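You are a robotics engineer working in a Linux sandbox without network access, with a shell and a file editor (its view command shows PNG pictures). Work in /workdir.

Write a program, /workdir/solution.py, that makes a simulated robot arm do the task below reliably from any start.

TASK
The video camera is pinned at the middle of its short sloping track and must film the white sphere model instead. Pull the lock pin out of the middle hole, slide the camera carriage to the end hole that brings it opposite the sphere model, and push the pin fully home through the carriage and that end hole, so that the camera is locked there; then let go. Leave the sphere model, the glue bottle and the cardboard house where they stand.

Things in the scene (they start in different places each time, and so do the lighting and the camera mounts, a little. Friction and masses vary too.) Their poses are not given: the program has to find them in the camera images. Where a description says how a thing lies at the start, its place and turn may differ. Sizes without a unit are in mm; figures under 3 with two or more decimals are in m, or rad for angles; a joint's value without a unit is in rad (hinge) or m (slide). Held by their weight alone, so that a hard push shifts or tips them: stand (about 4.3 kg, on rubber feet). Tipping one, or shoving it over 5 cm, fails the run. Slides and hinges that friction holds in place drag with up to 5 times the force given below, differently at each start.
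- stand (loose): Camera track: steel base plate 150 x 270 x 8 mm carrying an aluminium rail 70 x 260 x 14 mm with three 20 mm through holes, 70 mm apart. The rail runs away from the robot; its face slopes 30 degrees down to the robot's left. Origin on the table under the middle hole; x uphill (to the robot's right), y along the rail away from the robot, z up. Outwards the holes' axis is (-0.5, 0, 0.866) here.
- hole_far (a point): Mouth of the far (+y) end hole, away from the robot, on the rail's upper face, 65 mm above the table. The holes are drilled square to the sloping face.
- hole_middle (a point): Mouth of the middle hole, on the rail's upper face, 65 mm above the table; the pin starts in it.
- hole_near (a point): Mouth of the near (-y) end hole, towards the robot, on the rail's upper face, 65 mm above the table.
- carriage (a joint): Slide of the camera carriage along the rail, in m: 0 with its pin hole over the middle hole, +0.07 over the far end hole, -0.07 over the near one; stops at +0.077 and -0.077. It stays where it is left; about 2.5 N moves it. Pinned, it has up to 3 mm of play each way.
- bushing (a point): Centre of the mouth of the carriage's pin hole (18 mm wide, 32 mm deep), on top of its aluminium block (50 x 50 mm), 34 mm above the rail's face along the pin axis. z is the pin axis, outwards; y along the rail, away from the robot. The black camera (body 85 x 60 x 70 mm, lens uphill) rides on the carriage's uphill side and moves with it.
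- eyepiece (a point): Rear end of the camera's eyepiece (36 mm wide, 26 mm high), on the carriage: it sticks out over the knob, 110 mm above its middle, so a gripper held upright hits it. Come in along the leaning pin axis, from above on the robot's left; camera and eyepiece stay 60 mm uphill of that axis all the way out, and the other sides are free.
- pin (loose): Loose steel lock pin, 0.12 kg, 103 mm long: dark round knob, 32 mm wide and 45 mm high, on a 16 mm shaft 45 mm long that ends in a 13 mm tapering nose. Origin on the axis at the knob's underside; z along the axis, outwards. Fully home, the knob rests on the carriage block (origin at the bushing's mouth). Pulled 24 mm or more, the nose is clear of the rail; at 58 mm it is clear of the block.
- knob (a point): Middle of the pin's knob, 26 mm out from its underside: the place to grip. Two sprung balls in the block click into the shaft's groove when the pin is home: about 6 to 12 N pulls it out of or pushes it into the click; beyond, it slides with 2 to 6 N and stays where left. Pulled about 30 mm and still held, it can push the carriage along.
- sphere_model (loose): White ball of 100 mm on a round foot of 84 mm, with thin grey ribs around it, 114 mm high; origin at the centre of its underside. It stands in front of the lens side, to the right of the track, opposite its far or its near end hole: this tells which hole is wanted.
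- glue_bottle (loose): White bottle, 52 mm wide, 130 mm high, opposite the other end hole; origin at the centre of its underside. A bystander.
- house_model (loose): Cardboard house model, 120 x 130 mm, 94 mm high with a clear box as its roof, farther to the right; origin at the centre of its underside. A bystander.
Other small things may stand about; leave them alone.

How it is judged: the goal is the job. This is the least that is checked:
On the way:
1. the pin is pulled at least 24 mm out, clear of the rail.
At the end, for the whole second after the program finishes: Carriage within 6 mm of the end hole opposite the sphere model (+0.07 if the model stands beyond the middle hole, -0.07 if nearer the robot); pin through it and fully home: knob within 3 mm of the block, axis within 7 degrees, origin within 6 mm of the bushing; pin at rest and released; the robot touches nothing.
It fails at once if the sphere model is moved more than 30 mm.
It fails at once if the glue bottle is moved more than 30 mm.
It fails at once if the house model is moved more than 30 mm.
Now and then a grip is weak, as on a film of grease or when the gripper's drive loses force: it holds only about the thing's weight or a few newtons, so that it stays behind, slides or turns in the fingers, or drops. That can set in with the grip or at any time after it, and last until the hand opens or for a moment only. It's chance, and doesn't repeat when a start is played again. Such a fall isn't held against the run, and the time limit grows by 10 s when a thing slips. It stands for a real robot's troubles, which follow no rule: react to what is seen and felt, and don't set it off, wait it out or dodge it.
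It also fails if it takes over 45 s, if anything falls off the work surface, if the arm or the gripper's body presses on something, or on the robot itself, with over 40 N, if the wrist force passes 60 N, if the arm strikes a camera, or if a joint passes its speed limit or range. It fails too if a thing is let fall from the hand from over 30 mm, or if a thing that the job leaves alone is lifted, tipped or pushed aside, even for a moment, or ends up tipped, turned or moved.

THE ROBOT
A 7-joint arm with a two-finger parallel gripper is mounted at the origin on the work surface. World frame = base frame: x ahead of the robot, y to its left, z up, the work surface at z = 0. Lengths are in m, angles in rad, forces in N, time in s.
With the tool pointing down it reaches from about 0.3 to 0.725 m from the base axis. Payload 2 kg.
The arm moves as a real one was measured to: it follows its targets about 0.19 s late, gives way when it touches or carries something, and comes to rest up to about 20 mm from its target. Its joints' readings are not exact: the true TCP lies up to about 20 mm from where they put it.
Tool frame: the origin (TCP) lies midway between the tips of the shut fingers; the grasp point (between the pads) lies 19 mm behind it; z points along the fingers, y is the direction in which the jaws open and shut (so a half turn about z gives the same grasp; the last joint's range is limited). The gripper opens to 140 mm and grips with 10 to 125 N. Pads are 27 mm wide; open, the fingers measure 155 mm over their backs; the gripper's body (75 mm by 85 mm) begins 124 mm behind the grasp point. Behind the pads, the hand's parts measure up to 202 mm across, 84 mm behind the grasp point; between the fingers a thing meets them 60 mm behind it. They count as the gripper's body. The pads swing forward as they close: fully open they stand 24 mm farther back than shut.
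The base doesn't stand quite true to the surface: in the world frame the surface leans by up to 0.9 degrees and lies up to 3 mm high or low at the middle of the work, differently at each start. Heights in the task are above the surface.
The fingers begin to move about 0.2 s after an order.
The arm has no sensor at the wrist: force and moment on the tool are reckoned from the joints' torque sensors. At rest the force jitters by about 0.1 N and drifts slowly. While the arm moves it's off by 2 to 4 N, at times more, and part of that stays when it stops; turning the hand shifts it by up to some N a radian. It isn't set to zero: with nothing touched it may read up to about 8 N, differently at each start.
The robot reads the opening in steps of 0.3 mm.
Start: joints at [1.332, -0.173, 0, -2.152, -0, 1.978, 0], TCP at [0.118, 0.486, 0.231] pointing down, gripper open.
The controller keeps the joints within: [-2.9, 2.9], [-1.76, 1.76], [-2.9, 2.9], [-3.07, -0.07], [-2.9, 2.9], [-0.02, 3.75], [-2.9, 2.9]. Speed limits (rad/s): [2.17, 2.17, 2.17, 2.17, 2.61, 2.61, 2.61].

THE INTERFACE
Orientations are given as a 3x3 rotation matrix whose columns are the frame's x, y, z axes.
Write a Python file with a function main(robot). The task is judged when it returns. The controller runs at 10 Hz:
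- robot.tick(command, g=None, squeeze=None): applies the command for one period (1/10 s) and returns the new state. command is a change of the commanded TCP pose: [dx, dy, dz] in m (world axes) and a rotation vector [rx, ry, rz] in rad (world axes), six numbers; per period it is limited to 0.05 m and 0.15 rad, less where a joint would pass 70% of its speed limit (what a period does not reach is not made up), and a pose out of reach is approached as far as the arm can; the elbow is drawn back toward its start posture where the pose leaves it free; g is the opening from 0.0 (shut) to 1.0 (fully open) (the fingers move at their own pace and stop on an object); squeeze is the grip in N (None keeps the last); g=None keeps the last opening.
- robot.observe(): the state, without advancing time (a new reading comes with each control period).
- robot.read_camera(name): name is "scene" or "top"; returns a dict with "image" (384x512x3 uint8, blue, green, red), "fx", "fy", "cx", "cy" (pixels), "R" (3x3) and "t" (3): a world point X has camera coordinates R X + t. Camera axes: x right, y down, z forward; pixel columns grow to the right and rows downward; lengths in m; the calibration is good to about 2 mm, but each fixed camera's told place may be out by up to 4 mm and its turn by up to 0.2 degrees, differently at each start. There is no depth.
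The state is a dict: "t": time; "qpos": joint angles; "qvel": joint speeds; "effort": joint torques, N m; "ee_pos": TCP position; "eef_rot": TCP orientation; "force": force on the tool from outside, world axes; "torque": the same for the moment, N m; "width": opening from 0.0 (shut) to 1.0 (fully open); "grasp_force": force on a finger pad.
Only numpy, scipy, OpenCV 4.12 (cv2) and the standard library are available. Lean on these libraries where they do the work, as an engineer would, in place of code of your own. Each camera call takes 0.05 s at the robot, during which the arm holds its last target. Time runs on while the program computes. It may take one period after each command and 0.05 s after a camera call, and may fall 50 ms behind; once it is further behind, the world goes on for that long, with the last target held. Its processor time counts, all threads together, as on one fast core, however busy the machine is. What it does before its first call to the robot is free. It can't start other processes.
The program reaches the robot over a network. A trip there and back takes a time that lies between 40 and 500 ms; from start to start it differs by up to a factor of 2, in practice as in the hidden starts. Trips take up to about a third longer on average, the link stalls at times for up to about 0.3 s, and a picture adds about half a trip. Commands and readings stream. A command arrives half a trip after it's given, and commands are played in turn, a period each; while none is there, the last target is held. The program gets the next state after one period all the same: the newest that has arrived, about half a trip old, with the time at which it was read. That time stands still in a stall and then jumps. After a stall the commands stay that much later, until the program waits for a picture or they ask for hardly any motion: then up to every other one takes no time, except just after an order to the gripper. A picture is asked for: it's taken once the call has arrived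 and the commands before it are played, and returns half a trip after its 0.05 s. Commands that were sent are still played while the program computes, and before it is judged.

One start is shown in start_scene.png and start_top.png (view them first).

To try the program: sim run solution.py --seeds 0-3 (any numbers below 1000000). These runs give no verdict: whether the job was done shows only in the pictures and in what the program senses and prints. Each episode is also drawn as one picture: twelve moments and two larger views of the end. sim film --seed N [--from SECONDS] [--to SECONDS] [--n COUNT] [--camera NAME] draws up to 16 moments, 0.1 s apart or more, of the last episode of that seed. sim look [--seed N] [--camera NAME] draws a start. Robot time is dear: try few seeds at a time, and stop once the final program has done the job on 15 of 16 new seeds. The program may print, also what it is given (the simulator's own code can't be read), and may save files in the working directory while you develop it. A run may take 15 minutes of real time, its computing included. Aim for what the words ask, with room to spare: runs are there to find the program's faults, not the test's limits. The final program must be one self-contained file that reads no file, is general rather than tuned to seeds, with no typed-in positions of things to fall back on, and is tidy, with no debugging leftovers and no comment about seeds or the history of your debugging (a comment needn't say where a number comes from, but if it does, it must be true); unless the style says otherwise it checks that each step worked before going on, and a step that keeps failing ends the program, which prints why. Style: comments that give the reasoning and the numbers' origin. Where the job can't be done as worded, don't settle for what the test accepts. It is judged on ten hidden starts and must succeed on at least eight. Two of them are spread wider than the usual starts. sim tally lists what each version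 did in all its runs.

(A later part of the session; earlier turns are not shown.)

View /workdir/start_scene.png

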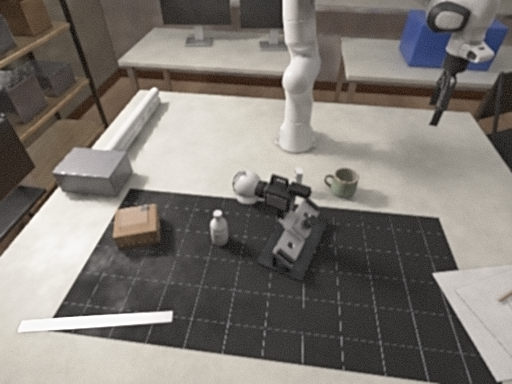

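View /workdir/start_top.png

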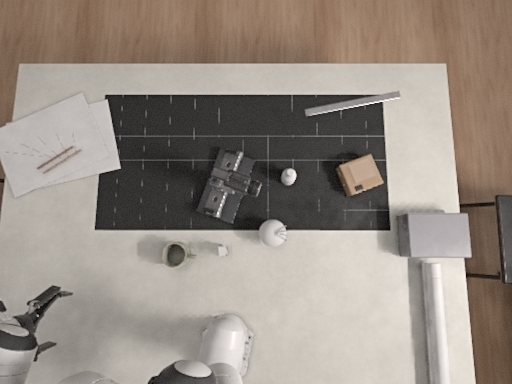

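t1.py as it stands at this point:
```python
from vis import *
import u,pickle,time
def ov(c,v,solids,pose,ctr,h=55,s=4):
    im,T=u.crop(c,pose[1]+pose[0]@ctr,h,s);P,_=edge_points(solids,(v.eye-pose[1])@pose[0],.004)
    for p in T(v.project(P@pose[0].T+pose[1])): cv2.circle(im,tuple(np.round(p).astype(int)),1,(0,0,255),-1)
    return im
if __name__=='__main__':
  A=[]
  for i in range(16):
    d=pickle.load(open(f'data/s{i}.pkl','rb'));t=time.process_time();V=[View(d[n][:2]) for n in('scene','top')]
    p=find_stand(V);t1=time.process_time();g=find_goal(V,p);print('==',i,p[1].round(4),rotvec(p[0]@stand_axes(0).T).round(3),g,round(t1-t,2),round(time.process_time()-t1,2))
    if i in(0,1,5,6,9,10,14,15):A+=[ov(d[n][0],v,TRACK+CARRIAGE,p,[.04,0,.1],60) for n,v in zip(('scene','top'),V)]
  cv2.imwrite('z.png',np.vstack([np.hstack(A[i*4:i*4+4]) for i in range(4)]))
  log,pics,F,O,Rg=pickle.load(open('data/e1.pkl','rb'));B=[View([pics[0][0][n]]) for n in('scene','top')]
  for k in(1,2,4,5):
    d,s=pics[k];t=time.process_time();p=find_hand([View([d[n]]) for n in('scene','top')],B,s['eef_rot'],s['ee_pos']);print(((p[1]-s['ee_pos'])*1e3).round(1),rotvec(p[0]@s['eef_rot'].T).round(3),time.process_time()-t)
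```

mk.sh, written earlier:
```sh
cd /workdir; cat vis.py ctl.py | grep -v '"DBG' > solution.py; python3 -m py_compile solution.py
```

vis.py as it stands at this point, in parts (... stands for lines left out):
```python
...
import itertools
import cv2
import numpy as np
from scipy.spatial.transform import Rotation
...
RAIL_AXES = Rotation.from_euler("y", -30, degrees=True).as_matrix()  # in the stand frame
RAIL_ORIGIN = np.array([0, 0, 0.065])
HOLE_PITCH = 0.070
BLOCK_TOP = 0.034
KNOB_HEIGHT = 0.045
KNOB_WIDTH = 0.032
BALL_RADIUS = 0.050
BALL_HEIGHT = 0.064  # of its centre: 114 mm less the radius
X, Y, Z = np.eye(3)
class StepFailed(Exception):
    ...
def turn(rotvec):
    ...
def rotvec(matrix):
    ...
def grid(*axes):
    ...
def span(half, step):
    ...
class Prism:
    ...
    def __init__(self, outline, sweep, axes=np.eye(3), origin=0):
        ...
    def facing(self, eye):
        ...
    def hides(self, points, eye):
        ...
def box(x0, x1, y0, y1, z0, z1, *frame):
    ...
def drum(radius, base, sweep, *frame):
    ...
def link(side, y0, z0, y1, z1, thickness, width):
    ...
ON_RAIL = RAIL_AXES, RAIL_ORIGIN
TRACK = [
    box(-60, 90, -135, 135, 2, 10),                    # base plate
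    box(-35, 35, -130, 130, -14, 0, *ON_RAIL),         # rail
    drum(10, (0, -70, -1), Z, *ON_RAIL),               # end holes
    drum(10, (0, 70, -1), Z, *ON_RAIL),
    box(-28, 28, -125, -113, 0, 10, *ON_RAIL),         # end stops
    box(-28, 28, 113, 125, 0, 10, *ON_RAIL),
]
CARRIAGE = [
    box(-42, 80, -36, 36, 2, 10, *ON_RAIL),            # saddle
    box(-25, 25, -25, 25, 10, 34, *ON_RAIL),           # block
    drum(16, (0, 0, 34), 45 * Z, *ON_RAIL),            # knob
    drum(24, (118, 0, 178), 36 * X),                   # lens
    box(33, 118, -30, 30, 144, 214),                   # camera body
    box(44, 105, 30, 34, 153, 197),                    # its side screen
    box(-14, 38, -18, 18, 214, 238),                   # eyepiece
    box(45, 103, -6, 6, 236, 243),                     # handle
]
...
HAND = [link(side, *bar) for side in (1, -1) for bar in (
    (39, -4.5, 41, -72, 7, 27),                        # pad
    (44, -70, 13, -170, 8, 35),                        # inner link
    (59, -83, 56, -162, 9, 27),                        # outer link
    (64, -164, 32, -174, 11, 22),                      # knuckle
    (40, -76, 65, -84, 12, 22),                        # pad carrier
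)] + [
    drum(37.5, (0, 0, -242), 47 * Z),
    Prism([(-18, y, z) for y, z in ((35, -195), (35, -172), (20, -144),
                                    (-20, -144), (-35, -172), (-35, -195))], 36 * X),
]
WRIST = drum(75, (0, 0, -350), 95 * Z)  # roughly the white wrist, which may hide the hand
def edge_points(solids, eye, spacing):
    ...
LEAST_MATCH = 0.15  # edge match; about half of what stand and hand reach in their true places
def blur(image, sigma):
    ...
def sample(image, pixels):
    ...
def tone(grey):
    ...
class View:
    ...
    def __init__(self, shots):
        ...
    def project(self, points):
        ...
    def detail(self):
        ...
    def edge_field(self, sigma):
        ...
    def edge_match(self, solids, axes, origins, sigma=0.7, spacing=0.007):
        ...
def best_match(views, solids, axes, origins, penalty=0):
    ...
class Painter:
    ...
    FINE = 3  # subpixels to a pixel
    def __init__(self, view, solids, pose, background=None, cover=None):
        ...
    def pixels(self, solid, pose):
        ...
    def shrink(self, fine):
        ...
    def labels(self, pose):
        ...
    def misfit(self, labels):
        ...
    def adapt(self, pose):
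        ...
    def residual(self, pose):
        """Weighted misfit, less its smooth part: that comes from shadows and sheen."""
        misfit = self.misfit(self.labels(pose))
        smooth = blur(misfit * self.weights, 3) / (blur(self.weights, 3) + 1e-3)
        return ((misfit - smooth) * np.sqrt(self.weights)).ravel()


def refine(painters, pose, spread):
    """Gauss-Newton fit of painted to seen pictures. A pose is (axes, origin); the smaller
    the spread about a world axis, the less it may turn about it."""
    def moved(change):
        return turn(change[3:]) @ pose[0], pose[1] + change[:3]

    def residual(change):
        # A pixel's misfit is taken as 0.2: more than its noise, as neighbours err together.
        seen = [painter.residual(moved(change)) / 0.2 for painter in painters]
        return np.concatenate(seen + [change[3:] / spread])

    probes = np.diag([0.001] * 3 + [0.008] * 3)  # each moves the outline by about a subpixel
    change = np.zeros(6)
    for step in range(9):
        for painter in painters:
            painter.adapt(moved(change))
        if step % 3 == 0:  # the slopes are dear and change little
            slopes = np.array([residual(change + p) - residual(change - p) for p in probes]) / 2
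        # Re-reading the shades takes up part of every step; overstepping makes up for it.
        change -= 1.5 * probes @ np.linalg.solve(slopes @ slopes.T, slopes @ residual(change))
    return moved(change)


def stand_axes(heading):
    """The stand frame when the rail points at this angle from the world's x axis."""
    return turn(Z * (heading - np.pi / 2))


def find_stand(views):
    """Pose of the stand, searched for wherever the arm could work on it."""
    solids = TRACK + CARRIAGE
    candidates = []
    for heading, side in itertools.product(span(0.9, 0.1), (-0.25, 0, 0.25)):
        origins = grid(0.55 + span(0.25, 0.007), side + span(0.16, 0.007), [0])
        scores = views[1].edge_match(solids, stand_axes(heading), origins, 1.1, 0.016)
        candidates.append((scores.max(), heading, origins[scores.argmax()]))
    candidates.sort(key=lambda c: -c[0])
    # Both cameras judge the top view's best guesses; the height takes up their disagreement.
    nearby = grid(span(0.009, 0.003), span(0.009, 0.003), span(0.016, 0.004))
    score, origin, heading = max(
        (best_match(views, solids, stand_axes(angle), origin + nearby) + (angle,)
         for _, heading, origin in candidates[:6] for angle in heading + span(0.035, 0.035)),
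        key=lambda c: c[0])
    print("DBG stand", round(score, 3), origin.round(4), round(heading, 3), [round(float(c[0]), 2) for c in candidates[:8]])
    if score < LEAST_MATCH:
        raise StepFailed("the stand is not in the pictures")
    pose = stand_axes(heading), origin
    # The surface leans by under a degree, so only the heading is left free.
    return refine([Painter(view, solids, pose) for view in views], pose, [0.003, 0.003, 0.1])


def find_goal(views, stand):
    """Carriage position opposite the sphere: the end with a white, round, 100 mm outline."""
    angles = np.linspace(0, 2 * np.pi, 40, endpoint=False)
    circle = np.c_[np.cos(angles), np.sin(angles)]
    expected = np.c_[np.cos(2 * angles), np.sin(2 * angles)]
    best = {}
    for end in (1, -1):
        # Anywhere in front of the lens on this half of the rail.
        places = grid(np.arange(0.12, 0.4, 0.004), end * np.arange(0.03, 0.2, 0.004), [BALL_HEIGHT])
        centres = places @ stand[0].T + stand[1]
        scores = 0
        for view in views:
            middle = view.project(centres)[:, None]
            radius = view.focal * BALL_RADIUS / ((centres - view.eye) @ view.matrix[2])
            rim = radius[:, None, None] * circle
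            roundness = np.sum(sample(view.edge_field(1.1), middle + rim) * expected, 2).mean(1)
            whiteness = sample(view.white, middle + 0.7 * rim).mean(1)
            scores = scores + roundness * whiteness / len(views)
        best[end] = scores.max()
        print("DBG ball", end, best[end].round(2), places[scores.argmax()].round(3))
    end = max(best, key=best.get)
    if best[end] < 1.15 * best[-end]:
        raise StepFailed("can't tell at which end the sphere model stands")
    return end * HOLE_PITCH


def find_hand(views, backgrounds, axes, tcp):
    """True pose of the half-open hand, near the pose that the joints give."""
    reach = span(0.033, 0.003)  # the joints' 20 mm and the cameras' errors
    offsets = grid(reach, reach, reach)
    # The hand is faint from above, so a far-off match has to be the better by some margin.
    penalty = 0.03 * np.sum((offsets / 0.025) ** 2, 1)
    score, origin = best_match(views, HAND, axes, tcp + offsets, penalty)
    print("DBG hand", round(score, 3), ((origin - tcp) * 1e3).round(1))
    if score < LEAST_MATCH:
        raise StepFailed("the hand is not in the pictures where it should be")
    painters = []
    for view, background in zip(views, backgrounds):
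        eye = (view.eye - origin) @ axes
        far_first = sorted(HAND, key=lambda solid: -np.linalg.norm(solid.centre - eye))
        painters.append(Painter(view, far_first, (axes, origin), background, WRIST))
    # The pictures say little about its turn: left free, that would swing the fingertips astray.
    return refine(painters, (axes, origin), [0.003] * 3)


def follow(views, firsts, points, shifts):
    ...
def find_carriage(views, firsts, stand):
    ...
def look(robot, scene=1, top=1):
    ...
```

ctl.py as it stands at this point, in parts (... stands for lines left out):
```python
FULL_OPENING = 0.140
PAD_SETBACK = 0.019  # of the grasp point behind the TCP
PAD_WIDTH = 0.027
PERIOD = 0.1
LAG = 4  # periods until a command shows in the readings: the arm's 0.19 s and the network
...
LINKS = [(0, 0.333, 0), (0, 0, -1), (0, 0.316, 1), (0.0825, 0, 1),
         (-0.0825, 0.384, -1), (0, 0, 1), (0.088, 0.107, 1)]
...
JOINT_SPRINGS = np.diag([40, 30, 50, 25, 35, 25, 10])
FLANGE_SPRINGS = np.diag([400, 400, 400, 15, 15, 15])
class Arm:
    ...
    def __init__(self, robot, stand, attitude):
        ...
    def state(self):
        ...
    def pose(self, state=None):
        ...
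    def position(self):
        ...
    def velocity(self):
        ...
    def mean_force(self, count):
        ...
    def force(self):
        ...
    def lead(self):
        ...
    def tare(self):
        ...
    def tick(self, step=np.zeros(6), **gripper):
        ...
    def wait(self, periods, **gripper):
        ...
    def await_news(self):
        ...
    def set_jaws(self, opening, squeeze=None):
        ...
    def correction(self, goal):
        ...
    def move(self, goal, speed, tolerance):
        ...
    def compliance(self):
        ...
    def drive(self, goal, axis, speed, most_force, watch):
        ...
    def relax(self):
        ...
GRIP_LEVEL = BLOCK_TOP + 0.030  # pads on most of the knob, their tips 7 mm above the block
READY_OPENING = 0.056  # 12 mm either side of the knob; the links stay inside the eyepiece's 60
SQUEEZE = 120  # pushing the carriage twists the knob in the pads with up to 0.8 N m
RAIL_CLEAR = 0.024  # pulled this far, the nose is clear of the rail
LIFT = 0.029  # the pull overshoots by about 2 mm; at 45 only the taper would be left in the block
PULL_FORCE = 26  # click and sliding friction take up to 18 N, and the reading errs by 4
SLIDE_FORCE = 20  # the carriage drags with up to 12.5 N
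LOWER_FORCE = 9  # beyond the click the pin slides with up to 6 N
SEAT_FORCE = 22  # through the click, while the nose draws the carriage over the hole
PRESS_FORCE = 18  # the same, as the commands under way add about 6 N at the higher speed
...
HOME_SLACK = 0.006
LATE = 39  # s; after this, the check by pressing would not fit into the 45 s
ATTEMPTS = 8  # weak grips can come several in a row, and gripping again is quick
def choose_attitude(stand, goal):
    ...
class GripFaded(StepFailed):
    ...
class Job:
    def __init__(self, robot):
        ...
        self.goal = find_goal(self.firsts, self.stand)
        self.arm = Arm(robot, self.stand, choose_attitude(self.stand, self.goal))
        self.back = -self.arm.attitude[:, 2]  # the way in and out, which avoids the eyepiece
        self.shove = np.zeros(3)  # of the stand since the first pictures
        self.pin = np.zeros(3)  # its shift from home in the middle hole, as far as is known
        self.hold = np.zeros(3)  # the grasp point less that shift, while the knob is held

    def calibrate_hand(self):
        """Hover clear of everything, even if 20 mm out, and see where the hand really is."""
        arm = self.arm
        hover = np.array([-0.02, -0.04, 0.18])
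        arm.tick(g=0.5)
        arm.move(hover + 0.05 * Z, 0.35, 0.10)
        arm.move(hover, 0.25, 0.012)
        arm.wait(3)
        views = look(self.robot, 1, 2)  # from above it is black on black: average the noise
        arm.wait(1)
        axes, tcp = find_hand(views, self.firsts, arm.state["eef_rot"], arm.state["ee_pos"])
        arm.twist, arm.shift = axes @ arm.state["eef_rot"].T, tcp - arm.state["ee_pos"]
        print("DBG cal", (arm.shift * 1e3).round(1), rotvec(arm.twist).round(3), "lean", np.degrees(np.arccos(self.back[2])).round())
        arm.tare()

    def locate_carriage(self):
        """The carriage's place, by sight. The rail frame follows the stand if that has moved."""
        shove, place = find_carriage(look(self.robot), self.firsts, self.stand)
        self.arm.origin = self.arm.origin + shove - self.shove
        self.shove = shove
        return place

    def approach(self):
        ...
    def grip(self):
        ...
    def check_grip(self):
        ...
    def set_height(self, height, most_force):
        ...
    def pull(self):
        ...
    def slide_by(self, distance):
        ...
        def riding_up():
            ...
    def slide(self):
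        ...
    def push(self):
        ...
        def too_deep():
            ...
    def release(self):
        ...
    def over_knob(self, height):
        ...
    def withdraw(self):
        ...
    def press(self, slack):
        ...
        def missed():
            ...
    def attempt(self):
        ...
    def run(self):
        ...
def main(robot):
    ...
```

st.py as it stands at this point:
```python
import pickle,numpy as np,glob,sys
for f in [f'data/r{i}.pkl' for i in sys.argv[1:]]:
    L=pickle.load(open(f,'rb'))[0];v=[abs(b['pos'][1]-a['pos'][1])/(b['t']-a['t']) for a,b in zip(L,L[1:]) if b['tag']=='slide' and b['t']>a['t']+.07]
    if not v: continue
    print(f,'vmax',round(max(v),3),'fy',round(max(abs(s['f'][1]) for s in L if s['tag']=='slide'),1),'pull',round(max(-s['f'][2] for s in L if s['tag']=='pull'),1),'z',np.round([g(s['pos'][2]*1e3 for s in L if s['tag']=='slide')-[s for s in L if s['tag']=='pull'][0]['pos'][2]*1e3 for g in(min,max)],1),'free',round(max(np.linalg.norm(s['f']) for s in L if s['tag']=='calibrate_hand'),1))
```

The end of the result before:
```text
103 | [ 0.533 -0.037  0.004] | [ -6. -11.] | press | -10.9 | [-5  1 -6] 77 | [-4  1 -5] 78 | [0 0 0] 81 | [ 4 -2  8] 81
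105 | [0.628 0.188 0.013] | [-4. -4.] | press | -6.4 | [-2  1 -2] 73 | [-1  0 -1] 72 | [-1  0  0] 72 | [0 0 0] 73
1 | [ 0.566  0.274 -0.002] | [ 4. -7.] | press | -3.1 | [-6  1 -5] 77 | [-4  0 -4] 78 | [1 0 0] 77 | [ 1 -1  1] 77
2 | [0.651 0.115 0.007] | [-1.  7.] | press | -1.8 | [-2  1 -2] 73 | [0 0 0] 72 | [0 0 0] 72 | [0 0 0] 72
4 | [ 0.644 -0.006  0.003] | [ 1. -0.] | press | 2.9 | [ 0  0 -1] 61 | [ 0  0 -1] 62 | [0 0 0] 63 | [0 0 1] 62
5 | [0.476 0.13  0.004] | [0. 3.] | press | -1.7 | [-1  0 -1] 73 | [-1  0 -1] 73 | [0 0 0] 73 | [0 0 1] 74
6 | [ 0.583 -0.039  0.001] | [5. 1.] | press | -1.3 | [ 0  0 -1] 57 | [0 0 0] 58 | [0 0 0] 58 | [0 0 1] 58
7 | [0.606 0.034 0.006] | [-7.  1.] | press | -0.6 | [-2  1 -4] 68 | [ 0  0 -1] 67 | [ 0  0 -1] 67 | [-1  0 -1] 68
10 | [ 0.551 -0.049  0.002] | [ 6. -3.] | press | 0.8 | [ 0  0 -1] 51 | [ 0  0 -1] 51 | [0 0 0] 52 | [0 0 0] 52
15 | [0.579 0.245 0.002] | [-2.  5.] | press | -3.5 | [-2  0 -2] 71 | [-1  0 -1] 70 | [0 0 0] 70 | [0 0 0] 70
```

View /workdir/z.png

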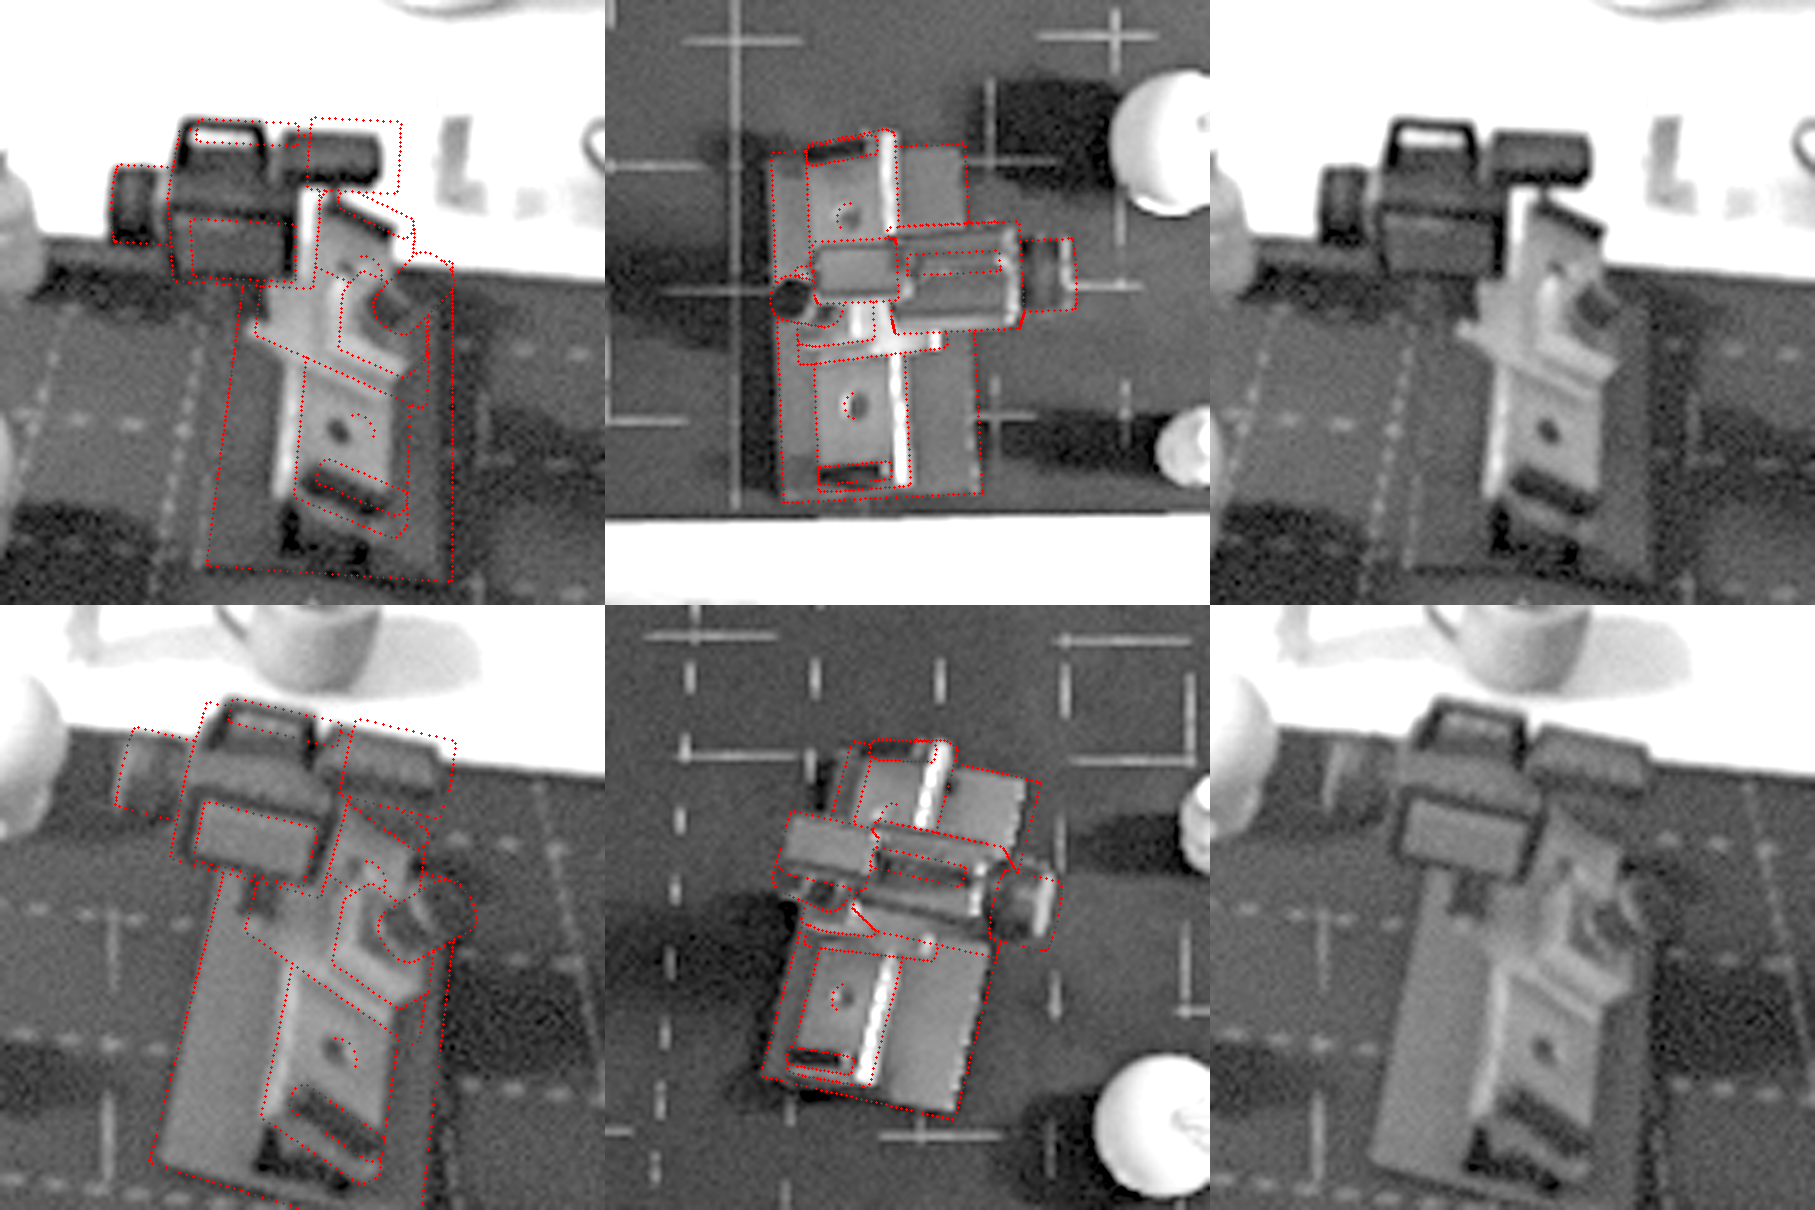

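```bash
cd /workdir; cp vis.py vis_old.py; cat > ed3.py <<'E'
def rep(a,b):
    global s
    assert a in s,a
    s=s.replace(a,b)
s=open('vis.py').read()
rep('''the smaller
    the spread about a world axis, the less it may turn about it."""''','''the smaller
    the spread (along, then about the world axes), the less it may change that way."""''')
rep("[change[3:] / spread]","[change / spread]")
rep("[0.003] * 3)","[FREE] * 3 + [HELD] * 3)")
rep("def refine(","FREE, HELD = 0.1, 0.003  # spreads for refine, in m or rad\n\n\ndef refine(")
a=s.index("    # Both cameras judge the top");b=s.index("def find_goal")
s=s[:a]+'''
    def judge(heading, origin):
        nearby = origin + grid(span(0.03, 0.002), span(0.02, 0.002), [0])
        scores, origins = zip(*(best_match([v], solids, stand_axes(heading), nearby) for v in views))
        return np.mean(scores), heading, origins

    # Both cameras judge the top view's best guesses, each free to place them a little apart.
    score, heading, origins = max((judge(heading + extra, origin)
                                   for _, heading, origin in candidates[:6]
                                   for extra in span(0.035, 0.035)), key=lambda c: c[0])
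    print("DBG stand", round(score, 3), np.round(origins, 3).tolist(), round(heading, 3))
    if score < LEAST_MATCH:
        raise StepFailed("the stand is not in the pictures")

    def fit(views, origin, spread):
        pose = stand_axes(heading), origin
        return refine([Painter(view, solids, pose) for view in views], pose, spread)

    on_table = [FREE, FREE, 1e-4, 1e-4, 1e-4, FREE]
    middle = stand_axes(heading) @ np.mean([solid.centre for solid in solids], 0)
    sightings = [fit([v], origin, on_table)[1] + middle for v, origin in zip(views, origins)]
    # The surface leans by under a degree, so of the turns only the heading is left free.
    return fit(views, reconcile(views, sightings) - middle, [FREE] * 3 + [HELD, HELD, FREE])


'''+s[b:]
rep('''def find_stand(views):
    """Pose of the stand, searched for wherever the arm could work on it."""''','''def reconcile(views, sightings):
    """Where the two lines of sight to a point meet. The cameras' errors can make them miss
    each other by a centimetre, so each camera is moved by half of the miss."""
    eyes = np.array([view.eye for view in views])
    rays = sightings - eyes
    lengths = np.linalg.lstsq(np.c_[rays[0], -rays[1]], eyes[1] - eyes[0], rcond=None)[0]
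    nearest = eyes + lengths[:, None] * rays
    print("DBG gap", ((nearest[1] - nearest[0]) * 1e3).round(1))
    for view, point in zip(views, nearest):
        view.eye = view.eye + nearest.mean(0) - point
    return nearest.mean(0)


def find_stand(views):
    """Pose of the stand, searched for wherever the arm could work on it. The views are
    reconciled on it."""''')
open('vis.py','w').write(s)
s=open('ctl.py').read()
rep("look(self.robot, 1, 2)","self.look(top=2)");rep("look(self.robot)","self.look()")
rep('''    def calibrate_hand''','''    def look(self, **counts):
        """New views, with the cameras where they were put to agree on the stand."""
        views = look(self.robot, **counts)
        for view, first in zip(views, self.firsts):
            view.eye = first.eye
        return views

    def calibrate_hand''')
open('ctl.py','w').write(s)
E
python3 ed3.py; cat > t9.py <<'E'
import vis,vis_old,pickle,sys,numpy as np,time
vis_old.print=lambda *a:0;vis.print=lambda *a:print(a[1],end=' ')
for i in sys.argv[1:]:
    log,pics=pickle.load(open(f'data/r{i}.pkl','rb'));o=[]
    for m in(vis_old,vis):
        t=time.process_time();B=[m.View([p[1] for p in pics[:2]]),m.View([p[1] for p in pics[2:4]])];st=m.find_stand(B);t=time.process_time()-t
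        V=[m.View([pics[4][1]]),m.View([pics[5][1],pics[6][1]])];s=log[pics[4][2]]
        for v,b in zip(V,B):v.eye=b.eye
        sh=m.find_hand(V,B,s['eef_rot'],s['ee_pos'])[1]-s['ee_pos'];F=st[0]@m.RAIL_AXES;P=lambda s:(s['ee_pos']+sh-st[1]-st[0]@m.RAIL_ORIGIN)@F*1e3
        pr=min((s for s in log if s['tag']=='press'),key=lambda s:s['pos'][2]);g=[s for s in log if s['tag']=='pull'][0]
        o.append(f"z {P(pr)[2]-79-13.5*abs((F.T@pr['eef_rot'])[2,0]):5.1f} x {P(g)[0]:5.1f} t {t:.2f}")
    print('\t',i,*o,sep=' | ')
E
export OPENBLAS_NUM_THREADS=1; python3 t9.py 103 105 1 2 4 5 6 7 9 10 15; python3 t1.py | grep -v -e ball -e hand| cut -c1-60 | paste - - -
```

```text
0.37 [-1.2 11.3  0.4] 0.313 	 | 103 | z -10.9 x   2.8 t 0.77 | z  -1.7 x  -1.8 t 0.77
0.362 [0.1 6.3 1.5] 0.405 	 | 105 | z  -6.5 x   3.2 t 0.66 | z  -3.7 x   0.5 t 0.83
0.332 [0.6 6.8 2.2] 0.386 	 | 1 | z  -3.3 x   1.6 t 0.69 | z  -0.3 x  -2.6 t 0.79
0.353 [ 0.  -1.9 -0.3] 0.354 	 | 2 | z  -2.8 x   0.1 t 0.69 | z  -4.3 x   0.4 t 0.82
0.345 [ 0.2 -1.6 -0.1] 0.336 	 | 4 | z   2.9 x   0.3 t 0.73 | z   1.8 x   0.2 t 0.88
0.365 [0.  1.1 0.2] 0.367 	 | 5 | z  -1.4 x  -0.2 t 0.71 | z  -1.5 x  -0.6 t 0.80
0.34 [ 0.1 -0.6 -0. ] 0.36 	 | 6 | z  -1.5 x  -0.4 t 0.71 | z  -1.2 x  -0.3 t 0.80
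0.335 [ 0.1 -3.6 -0.4] 0.388 	 | 7 | z  -0.4 x  -0.9 t 0.70 | z   0.2 x   1.4 t 0.78
0.293 [ 0.1 -1.3 -0.1] 0.317 	 | 9 | z  -3.1 x   2.3 t 0.66 | z  -2.3 x   3.0 t 0.75
0.349 [ 0.2 -2.6 -0.1] 0.386 	 | 10 | z   1.4 x  -1.3 t 0.73 | z  -0.8 x  -1.0 t 0.89
0.33 [0.1 0.8 0.3] 0.386 	 | 15 | z  -2.9 x  -0.8 t 0.74 | z  -1.5 x  -0.2 t 0.86
DBG stand 0.349 [[0.61, 0.081, 0.0], [0.628, 0.081, 0.0]] -0	DBG gap [-0.1  1.2  0.2]	== 0 [0.6253 0.0782 0.0153] [-0.008  0.002 -0.479] -0.07 0.8
DBG stand 0.328 [[0.57, 0.27, 0.0], [0.566, 0.276, 0.0]] 0.0	DBG gap [0.6 7.  2.2]	== 1 [ 0.5652  0.2724 -0.0017] [-0.002  0.001  0.082] -0.07 
DBG stand 0.357 [[0.642, 0.118, 0.0], [0.652, 0.116, 0.0]] -	DBG gap [ 0.  -2.  -0.3]	== 2 [0.6509 0.1158 0.0083] [-0.006  0.001 -0.426] 0.07 0.78
DBG stand 0.346 [[0.553, 0.032, 0.0], [0.557, 0.03, 0.0]] -0	DBG gap [ 0.1 -3.  -0.3]	== 3 [0.5589 0.0316 0.0015] [-0.004 -0.008 -0.138] -0.07 0.9
DBG stand 0.344 [[0.639, -0.003, 0.0], [0.643, -0.005, 0.0]]	DBG gap [ 0.2 -1.6 -0.1]	== 4 [ 0.6439 -0.006   0.0041] [ 0.001  0.004 -0.435] 0.07 0
DBG stand 0.357 [[0.47, 0.13, 0.0], [0.476, 0.132, 0.0]] -0.	DBG gap [0.  1.1 0.2]	== 5 [0.4756 0.13   0.0046] [-0.005  0.001 -0.315] 0.07 0.81
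DBG stand 0.341 [[0.583, -0.039, 0.0], [0.583, -0.039, 0.0]]	DBG gap [ 0.1 -0.6 -0. ]	== 6 [ 0.5828 -0.039   0.0006] [-0.002  0.004 -0.26 ] -0.07 
DBG stand 0.334 [[0.598, 0.037, 0.0], [0.608, 0.033, 0.0]] -	DBG gap [ 0.1 -3.7 -0.4]	== 7 [0.6068 0.0342 0.0063] [ 0.002 -0.005 -0.351] 0.07 0.84
DBG stand 0.393 [[0.587, 0.148, 0.0], [0.587, 0.148, 0.0]] 0	DBG gap [-0.  -0.7 -0.1]	== 8 [ 0.5871  0.1473 -0.0009] [-0.002 -0.002 -0.012] -0.07 
DBG stand 0.291 [[0.625, 0.045, 0.0], [0.631, 0.045, 0.0]] 0	DBG gap [ 0.  -0.7 -0.1]	== 9 [0.6294 0.0446 0.0028] [ 0.002  0.004 -0.016] -0.07 0.8
DBG stand 0.351 [[0.55, -0.047, 0.0], [0.55, -0.049, 0.0]] -	DBG gap [ 0.2 -2.5 -0.1]	== 10 [ 0.5517 -0.0487  0.002 ] [ 0.004  0.006 -0.394] -0.07
DBG stand 0.367 [[0.551, 0.076, 0.0], [0.549, 0.078, 0.0]] -	DBG gap [-0.1  1.6  0.2]	== 11 [ 0.5498  0.0764 -0.0043] [ 0.006 -0.004 -0.465] -0.07
DBG stand 0.368 [[0.59, 0.222, 0.0], [0.592, 0.224, 0.0]] -0	DBG gap [0.  1.5 0.4]	== 12 [ 0.5919  0.2211 -0.0038] [-0.008 -0.011 -0.378] -0.07
DBG stand 0.348 [[0.609, 0.192, 0.0], [0.615, 0.194, 0.0]] -	DBG gap [0.  0.8 0.2]	== 13 [0.6153 0.1919 0.0037] [-0.008 -0.001 -0.33 ] 0.07 0.9
DBG stand 0.316 [[0.604, 0.044, 0.0], [0.606, 0.044, 0.0]] 0	DBG gap [ 0.  -0.5 -0. ]	== 14 [ 0.6069  0.045  -0.002 ] [ 0.001 -0.007  0.029] -0.07
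DBG stand 0.337 [[0.576, 0.245, 0.0], [0.578, 0.247, 0.0]] -	DBG gap [0.1 0.9 0.3]	== 15 [0.5782 0.2449 0.0006] [-0.007 -0.003 -0.457] 0.07 0.7
[-5.7  1.4 -9.8] [ 0.    -0.002 -0.001] 0.1761788700000011	[ -8.    1.5 -10. ] [ 0.002  0.002 -0.003] 0.118814139999999	[-5.4  1.  -8.9] [ 0.002 -0.002  0.002] 0.119034469999999
[-11.3   1.6 -11.7] [ 0.005  0.001 -0.006] 0.121757739999999
```

```bash
cd /workdir; python3 - <<'E'
s=open('vis.py').read()
s=s.replace('''span(0.03, 0.002), span(0.02, 0.002), [0])
        scores, origins = zip(*(best_match([v], solids, stand_axes(heading), nearby) for v in views))''','''span(0.036, 0.002), span(0.022, 0.002), [0])
        axes = stand_axes(heading)
        scores, origins = zip(*(best_match([view], solids, axes, nearby) for view in views))''')
open('vis.py','w').write(s)
E
bash mk.sh; grep -n -i -e dbg -e seed solution.py; awk 'length>100{print FNR}' solution.py; sed -n '/^FREE, HELD/,/^def find_goal/p' solution.py; sim run solution.py --seeds 200-207
```

```text
FREE, HELD = 0.1, 0.003  # spreads for refine, in m or rad


def refine(painters, pose, spread):
    """Gauss-Newton fit of painted to seen pictures. A pose is (axes, origin); the smaller
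    the spread (along, then about the world axes), the less it may change that way."""
    def moved(change):
        return turn(change[3:]) @ pose[0], pose[1] + change[:3]

    def residual(change):
        # A pixel's misfit is taken as 0.2: more than its noise, as neighbours err together.
        seen = [painter.residual(moved(change)) / 0.2 for painter in painters]
        return np.concatenate(seen + [change / spread])

    probes = np.diag([0.001] * 3 + [0.008] * 3)  # each moves the outline by about a subpixel
    change = np.zeros(6)
    for step in range(9):
        for painter in painters:
            painter.adapt(moved(change))
        if step % 3 == 0:  # the slopes are dear and change little
            slopes = np.array([residual(change + p) - residual(change - p) for p in probes]) / 2
        # Re-reading the shades takes up part of every step; overstepping makes up for it.
        change -= 1.5 * probes @ np.linalg.solve(slopes @ slopes.T, slopes @ residual(change))
    return moved(change)


def stand_axes(heading):
    """The stand frame when the rail points at this angle from the world's x axis."""
    return turn(Z * (heading - np.pi / 2))


def reconcile(views, sightings):
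    """Where the two lines of sight to a point meet. The cameras' errors can make them miss
    each other by a centimetre, so each camera is moved by half of the miss."""
    eyes = np.array([view.eye for view in views])
    rays = sightings - eyes
    lengths = np.linalg.lstsq(np.c_[rays[0], -rays[1]], eyes[1] - eyes[0], rcond=None)[0]
    nearest = eyes + lengths[:, None] * rays
    for view, point in zip(views, nearest):
        view.eye = view.eye + nearest.mean(0) - point
    return nearest.mean(0)


def find_stand(views):
    """Pose of the stand, searched for wherever the arm could work on it. The views are
    reconciled on it."""
    solids = TRACK + CARRIAGE
    candidates = []
    for heading, side in itertools.product(span(0.9, 0.1), (-0.25, 0, 0.25)):
        origins = grid(0.55 + span(0.25, 0.007), side + span(0.16, 0.007), [0])
        scores = views[1].edge_match(solids, stand_axes(heading), origins, 1.1, 0.016)
        candidates.append((scores.max(), heading, origins[scores.argmax()]))
    candidates.sort(key=lambda c: -c[0])

    def judge(heading, origin):
        nearby = origin + grid(span(0.036, 0.002), span(0.022, 0.002), [0])
        axes = stand_axes(heading)
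        scores, origins = zip(*(best_match([view], solids, axes, nearby) for view in views))
        return np.mean(scores), heading, origins

    # Both cameras judge the top view's best guesses, each free to place them a little apart.
    score, heading, origins = max((judge(heading + extra, origin)
                                   for _, heading, origin in candidates[:6]
                                   for extra in span(0.035, 0.035)), key=lambda c: c[0])
    if score < LEAST_MATCH:
        raise StepFailed("the stand is not in the pictures")

    def fit(views, origin, spread):
        pose = stand_axes(heading), origin
        return refine([Painter(view, solids, pose) for view in views], pose, spread)

    on_table = [FREE, FREE, 1e-4, 1e-4, 1e-4, FREE]
    middle = stand_axes(heading) @ np.mean([solid.centre for solid in solids], 0)
    sightings = [fit([v], origin, on_table)[1] + middle for v, origin in zip(views, origins)]
    # The surface leans by under a degree, so of the turns only the heading is left free.
    return fit(views, reconcile(views, sightings) - middle, [FREE] * 3 + [HELD, HELD, FREE])


def find_goal(views, stand):
seed 200: ran (25.72 s, 1.04 s of it while the program computed)
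  peaks (forces smoothed over 0.04 s; joint_speed as a share of its limit): {'wrist_N': 26.15, 'joint_speed': 0.38}
  printed:
    24.3 s: carriage seen at +70 mm (wanted +70), knob felt -5 mm from home
    The camera is locked opposite the sphere model.
seed 201: ran (27.88 s, 0.92 s of it while the program computed)
  peaks (forces smoothed over 0.04 s; joint_speed as a share of its limit): {'wrist_N': 26.14, 'joint_speed': 0.39}
  printed:
    26.4 s: carriage seen at -70 mm (wanted -70), knob felt -4 mm from home
    The camera is locked opposite the sphere model.
seed 202: ran (26.82 s, 0.99 s of it while the program computed)
  peaks (forces smoothed over 0.04 s; joint_speed as a share of its limit): {'wrist_N': 29.56, 'joint_speed': 0.39}
  printed:
    25.4 s: carriage seen at -70 mm (wanted -70), knob felt -2 mm from home
    The camera is locked opposite the sphere model.
seed 203: ran (27.12 s, 1.09 s of it while the program computed)
  peaks (forces smoothed over 0.04 s; joint_speed as a share of its limit): {'wrist_N': 31.28, 'joint_speed': 0.39}
  printed:
    25.7 s: carriage seen at +74 mm (wanted +70), knob felt -2 mm from home
    The camera is locked opposite the sphere model.
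seed 204: ran (26.51 s, 1.01 s of it while the program computed)
  peaks (forces smoothed over 0.04 s; joint_speed as a share of its limit): {'wrist_N': 28.54, 'joint_speed': 0.54}
  printed:
    25.1 s: carriage seen at -70 mm (wanted -70), knob felt -3 mm from home
    The camera is locked opposite the sphere model.
seed 205: ran (26.7 s, 0.98 s of it while the program computed)
  peaks (forces smoothed over 0.04 s; joint_speed as a share of its limit): {'wrist_N': 28.95, 'joint_speed': 0.37}
  printed:
    25.3 s: carriage seen at -69 mm (wanted -70), knob felt -2 mm from home
    The camera is locked opposite the sphere model.
seed 206: ran (27.16 s, 1.0 s of it while the program computed)
  peaks (forces smoothed over 0.04 s; joint_speed as a share of its limit): {'wrist_N': 28.42, 'joint_speed': 0.38}
  printed:
    25.7 s: carriage seen at -68 mm (wanted -70), knob felt -3 mm from home
    The camera is locked opposite the sphere model.
seed 207: ran (26.58 s, 0.94 s of it while the program computed)
  peaks (forces smoothed over 0.04 s; joint_speed as a share of its limit): {'wrist_N': 27.57, 'joint_speed': 0.39}
  printed:
    25.1 s: carriage seen at +72 mm (wanted +70), knob felt -4 mm from home
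    The camera is locked opposite the sphere model.
seed 200 drawn, picture: /workdir/pics/film_54_200.png
seed 201 drawn, picture: /workdir/pics/film_54_201.png
seed 202 drawn, picture: /workdir/pics/film_54_202.png
seed 203 drawn, picture: /workdir/pics/film_54_203.png
seed 204 drawn, picture: /workdir/pics/film_54_204.png
seed 205 drawn, picture: /workdir/pics/film_54_205.png
seed 206 drawn, picture: /workdir/pics/film_54_206.png
seed 207 drawn, picture: /workdir/pics/film_54_207.png
8 run
```

```bash
cd /workdir; sim run solution.py --seeds 208-215 | grep -v drawn; sim tally | tail -4; python3 - <<'E'
import cv2,glob,numpy as np
I=[cv2.imread(glob.glob(f'pics/film_*_{i}.png')[0])[675:,600:] for i in range(200,216)]
I=[cv2.putText((255*(cv2.resize(x[150:370,190:470],None,fx=1.75,fy=1.75,interpolation=cv2.INTER_CUBIC)/255.)**.65).astype('uint8'),str(200+k),(5,25),0,.8,(0,0,255),2) for k,x in enumerate(I)]
cv2.imwrite('z.png',np.vstack([np.hstack(I[i*4:i*4+4]) for i in range(4)]))
E
```

View /workdir/z.png

```text
seed 208: ran (26.42 s, 1.08 s of it while the program computed)
  peaks (forces smoothed over 0.04 s; joint_speed as a share of its limit): {'wrist_N': 29.14, 'joint_speed': 0.37}
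  printed:
    25.0 s: carriage seen at +74 mm (wanted +70), knob felt -0 mm from home
    The camera is locked opposite the sphere model.
seed 209: ran (33.06 s, 1.15 s of it while the program computed)
  peaks (forces smoothed over 0.04 s; joint_speed as a share of its limit): {'wrist_N': 24.78, 'joint_speed': 0.58}
  printed:
    11.6 s: the grip has gone weak
    14.1 s: the grip has gone weak
    16.4 s: the grip has gone weak
    25.0 s: the push ended +5 mm from home
    31.7 s: carriage seen at -68 mm (wanted -70), knob felt -1 mm from home
    The camera is locked opposite the sphere model.
seed 210: ran (25.98 s, 1.1 s of it while the program computed)
  peaks (forces smoothed over 0.04 s; joint_speed as a share of its limit): {'wrist_N': 26.96, 'joint_speed': 0.39}
  printed:
    24.6 s: carriage seen at +72 mm (wanted +70), knob felt -3 mm from home
    The camera is locked opposite the sphere model.
seed 211: ran (25.62 s, 1.08 s of it while the program computed)
  peaks (forces smoothed over 0.04 s; joint_speed as a share of its limit): {'wrist_N': 28.64, 'joint_speed': 0.38}
  printed:
    24.2 s: carriage seen at +74 mm (wanted +70), knob felt -2 mm from home
    The camera is locked opposite the sphere model.
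seed 212: ran (26.85 s, 1.03 s of it while the program computed)
  peaks (forces smoothed over 0.04 s; joint_speed as a share of its limit): {'wrist_N': 31.46, 'joint_speed': 0.41}
  printed:
    25.4 s: carriage seen at -68 mm (wanted -70), knob felt -4 mm from home
    The camera is locked opposite the sphere model.
seed 213: ran (25.57 s, 1.03 s of it while the program computed)
  peaks (forces smoothed over 0.04 s; joint_speed as a share of its limit): {'wrist_N': 30.89, 'joint_speed': 0.4}
  printed:
    24.1 s: carriage seen at +73 mm (wanted +70), knob felt -3 mm from home
    The camera is locked opposite the sphere model.
seed 214: ran (29.82 s, 0.97 s of it while the program computed)
  peaks (forces smoothed over 0.04 s; joint_speed as a share of its limit): {'wrist_N': 29.13, 'joint_speed': 0.41}
  printed:
    28.4 s: carriage seen at +72 mm (wanted +70), knob felt +3 mm from home
    The camera is locked opposite the sphere model.
seed 215: ran (27.05 s, 1.17 s of it while the program computed)
  peaks (forces smoothed over 0.04 s; joint_speed as a share of its limit): {'wrist_N': 31.88, 'joint_speed': 0.42}
  printed:
    25.6 s: carriage seen at -70 mm (wanted -70), knob felt +2 mm from home
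    The camera is locked opposite the sphere model.
8 run
version 8, dev.py: 4 runs, on seeds 4,6-7,9; peak wrist force 30 N, highest fall 0 mm, largest shift of a thing to be left alone 0 mm
version 9, solution.py: 6 runs, on seeds 100-105; peak wrist force 31 N, highest fall 0 mm, largest shift of a thing to be left alone 0 mm
version 10, dev.py: 2 runs, on seeds 103,105; peak wrist force 31 N, highest fall 0 mm, largest shift of a thing to be left alone 0 mm
version 11, solution.py as it stands: 16 runs, on seeds 200-215; peak wrist force 32 N, highest fall 0 mm, largest shift of a thing to be left alone 0 mm
```

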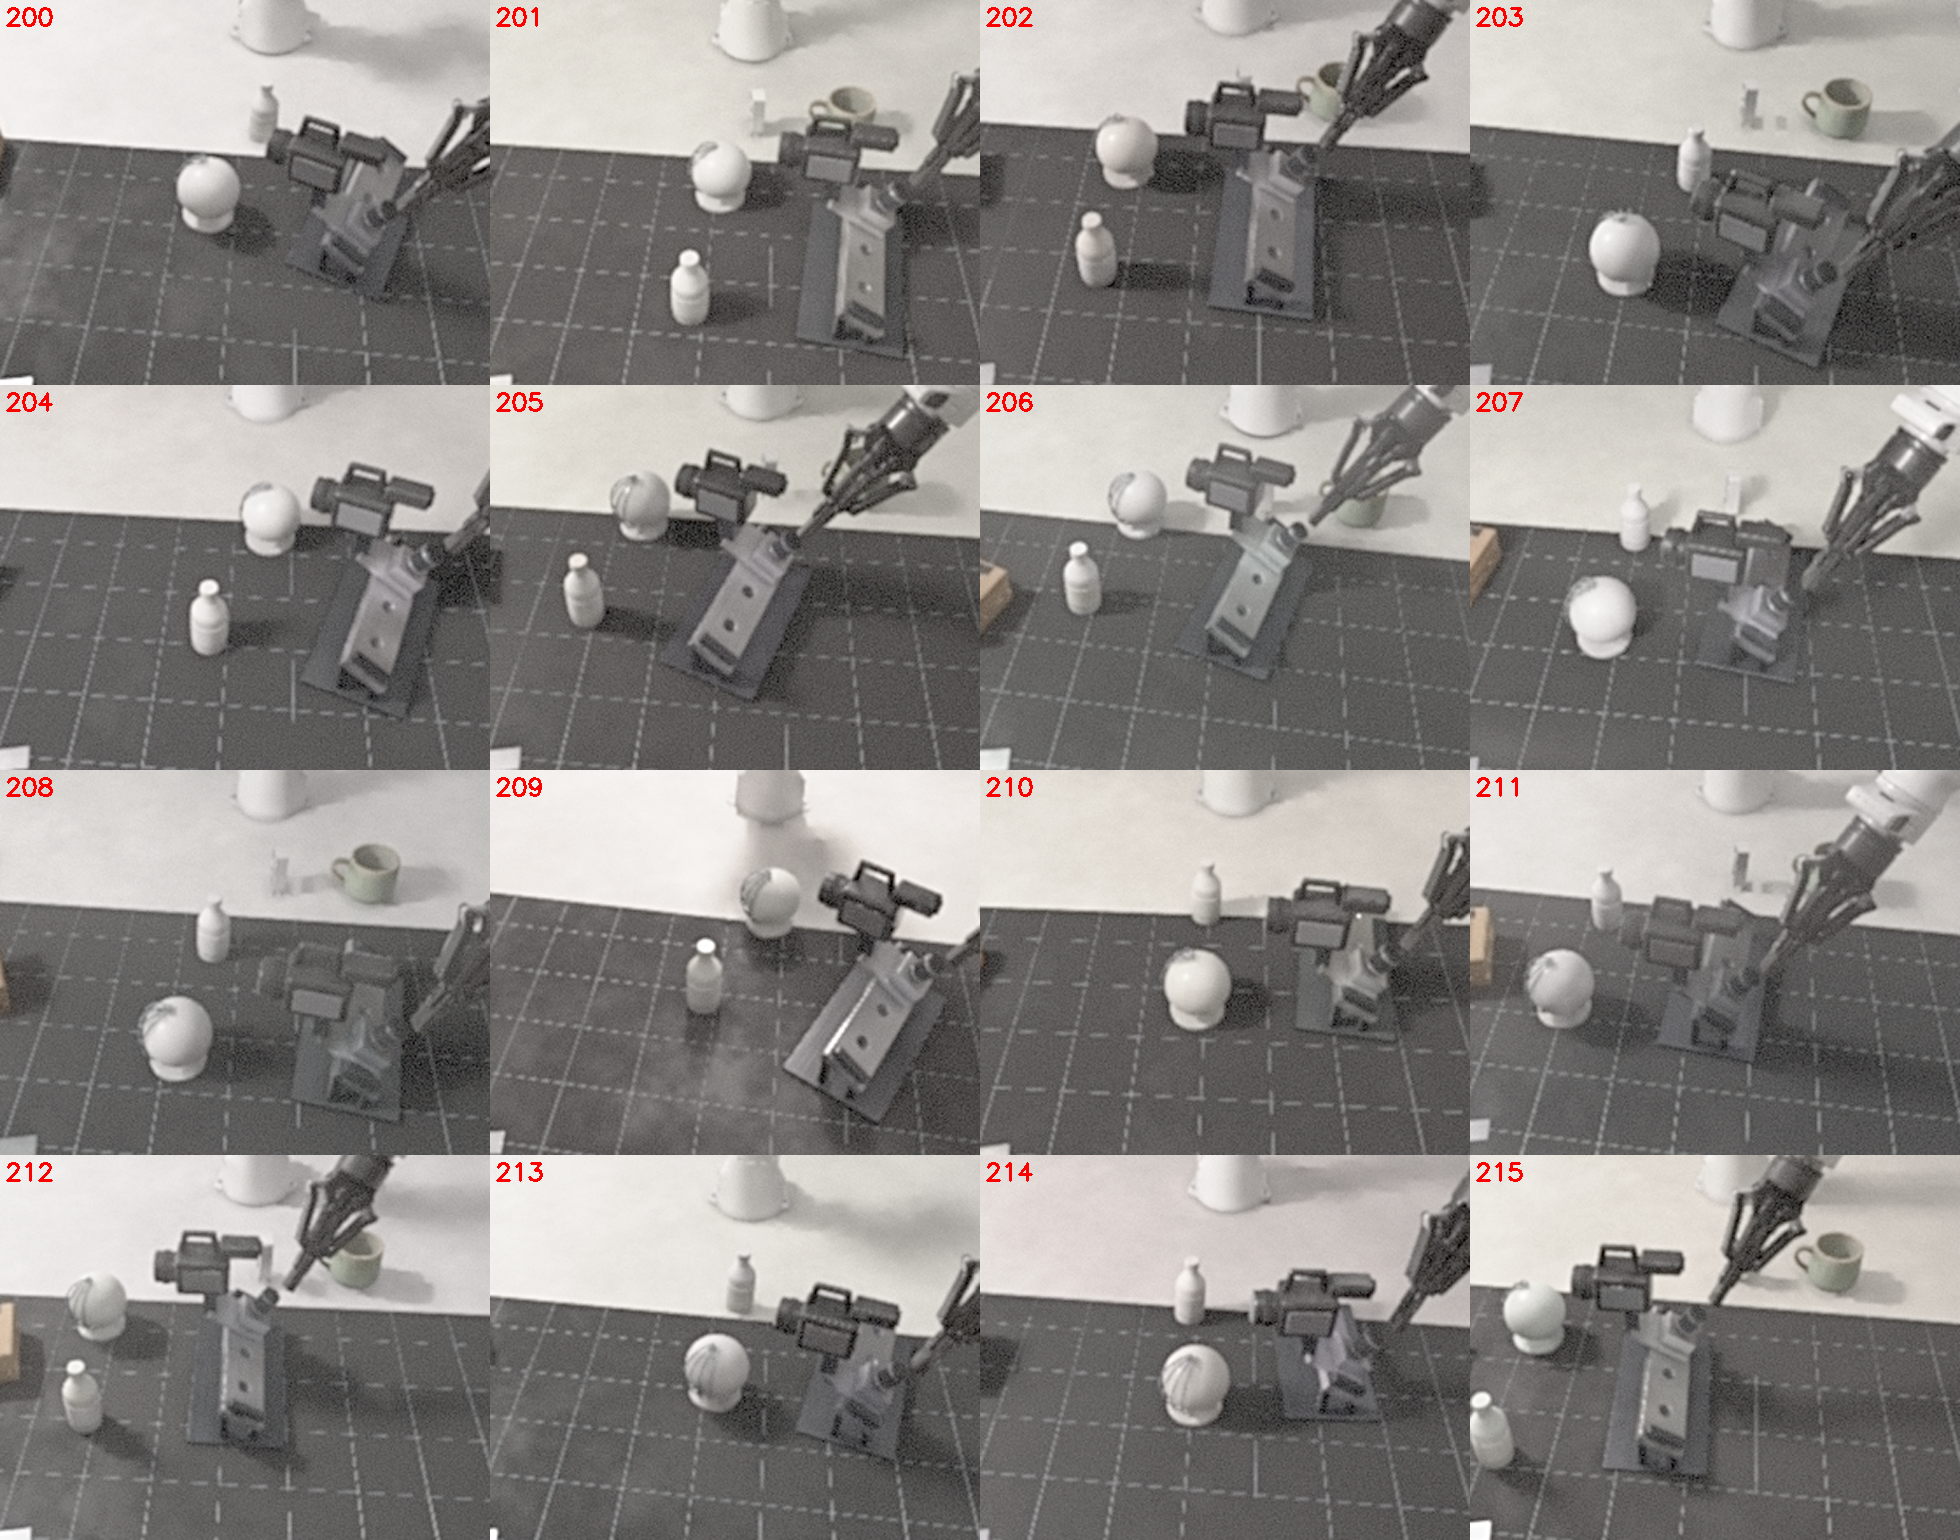

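```bash
cd /workdir; sim tally; grep -n -i -E 'dbg|seed|open\(|pickle' solution.py; grep -n -E '^(import|from)' solution.py; wc -l solution.py
```

```text
version 1, grab.py: 2 runs, on seeds 0-1; peak wrist force 0 N, highest fall 0 mm, largest shift of a thing to be left alone 0 mm
version 2, grab.py: 14 runs, on seeds 2-15; peak wrist force 0 N, highest fall 0 mm, largest shift of a thing to be left alone 0 mm
version 3, e1.py: 1 runs, on seeds 3; peak wrist force 1 N, highest fall 0 mm, largest shift of a thing to be left alone 0 mm
version 4, dev.py: 3 runs, on seeds 0-2; peak wrist force 27 N, highest fall 18 mm, largest shift of a thing to be left alone 0 mm
version 5, dev.py: 1 runs, on seeds 1; peak wrist force 0 N, highest fall 0 mm, largest shift of a thing to be left alone 0 mm
version 6, dev.py: 5 runs, on seeds 1-2,5,10,15; peak wrist force 29 N, highest fall 0 mm, largest shift of a thing to be left alone 0 mm
version 7, dev.py: 8 runs, on seeds 4,6-7,9; peak wrist force 32 N, highest fall 0 mm, largest shift of a thing to be left alone 0 mm
version 8, dev.py: 4 runs, on seeds 4,6-7,9; peak wrist force 30 N, highest fall 0 mm, largest shift of a thing to be left alone 0 mm
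version 9, solution.py: 6 runs, on seeds 100-105; peak wrist force 31 N, highest fall 0 mm, largest shift of a thing to be left alone 0 mm
version 10, dev.py: 2 runs, on seeds 103,105; peak wrist force 31 N, highest fall 0 mm, largest shift of a thing to be left alone 0 mm
version 11, solution.py as it stands: 16 runs, on seeds 200-215; peak wrist force 32 N, highest fall 0 mm, largest shift of a thing to be left alone 0 mm
12:import itertools
14:import cv2
15:import numpy as np
16:from scipy.spatial.transform import Rotation
869 solution.py
```

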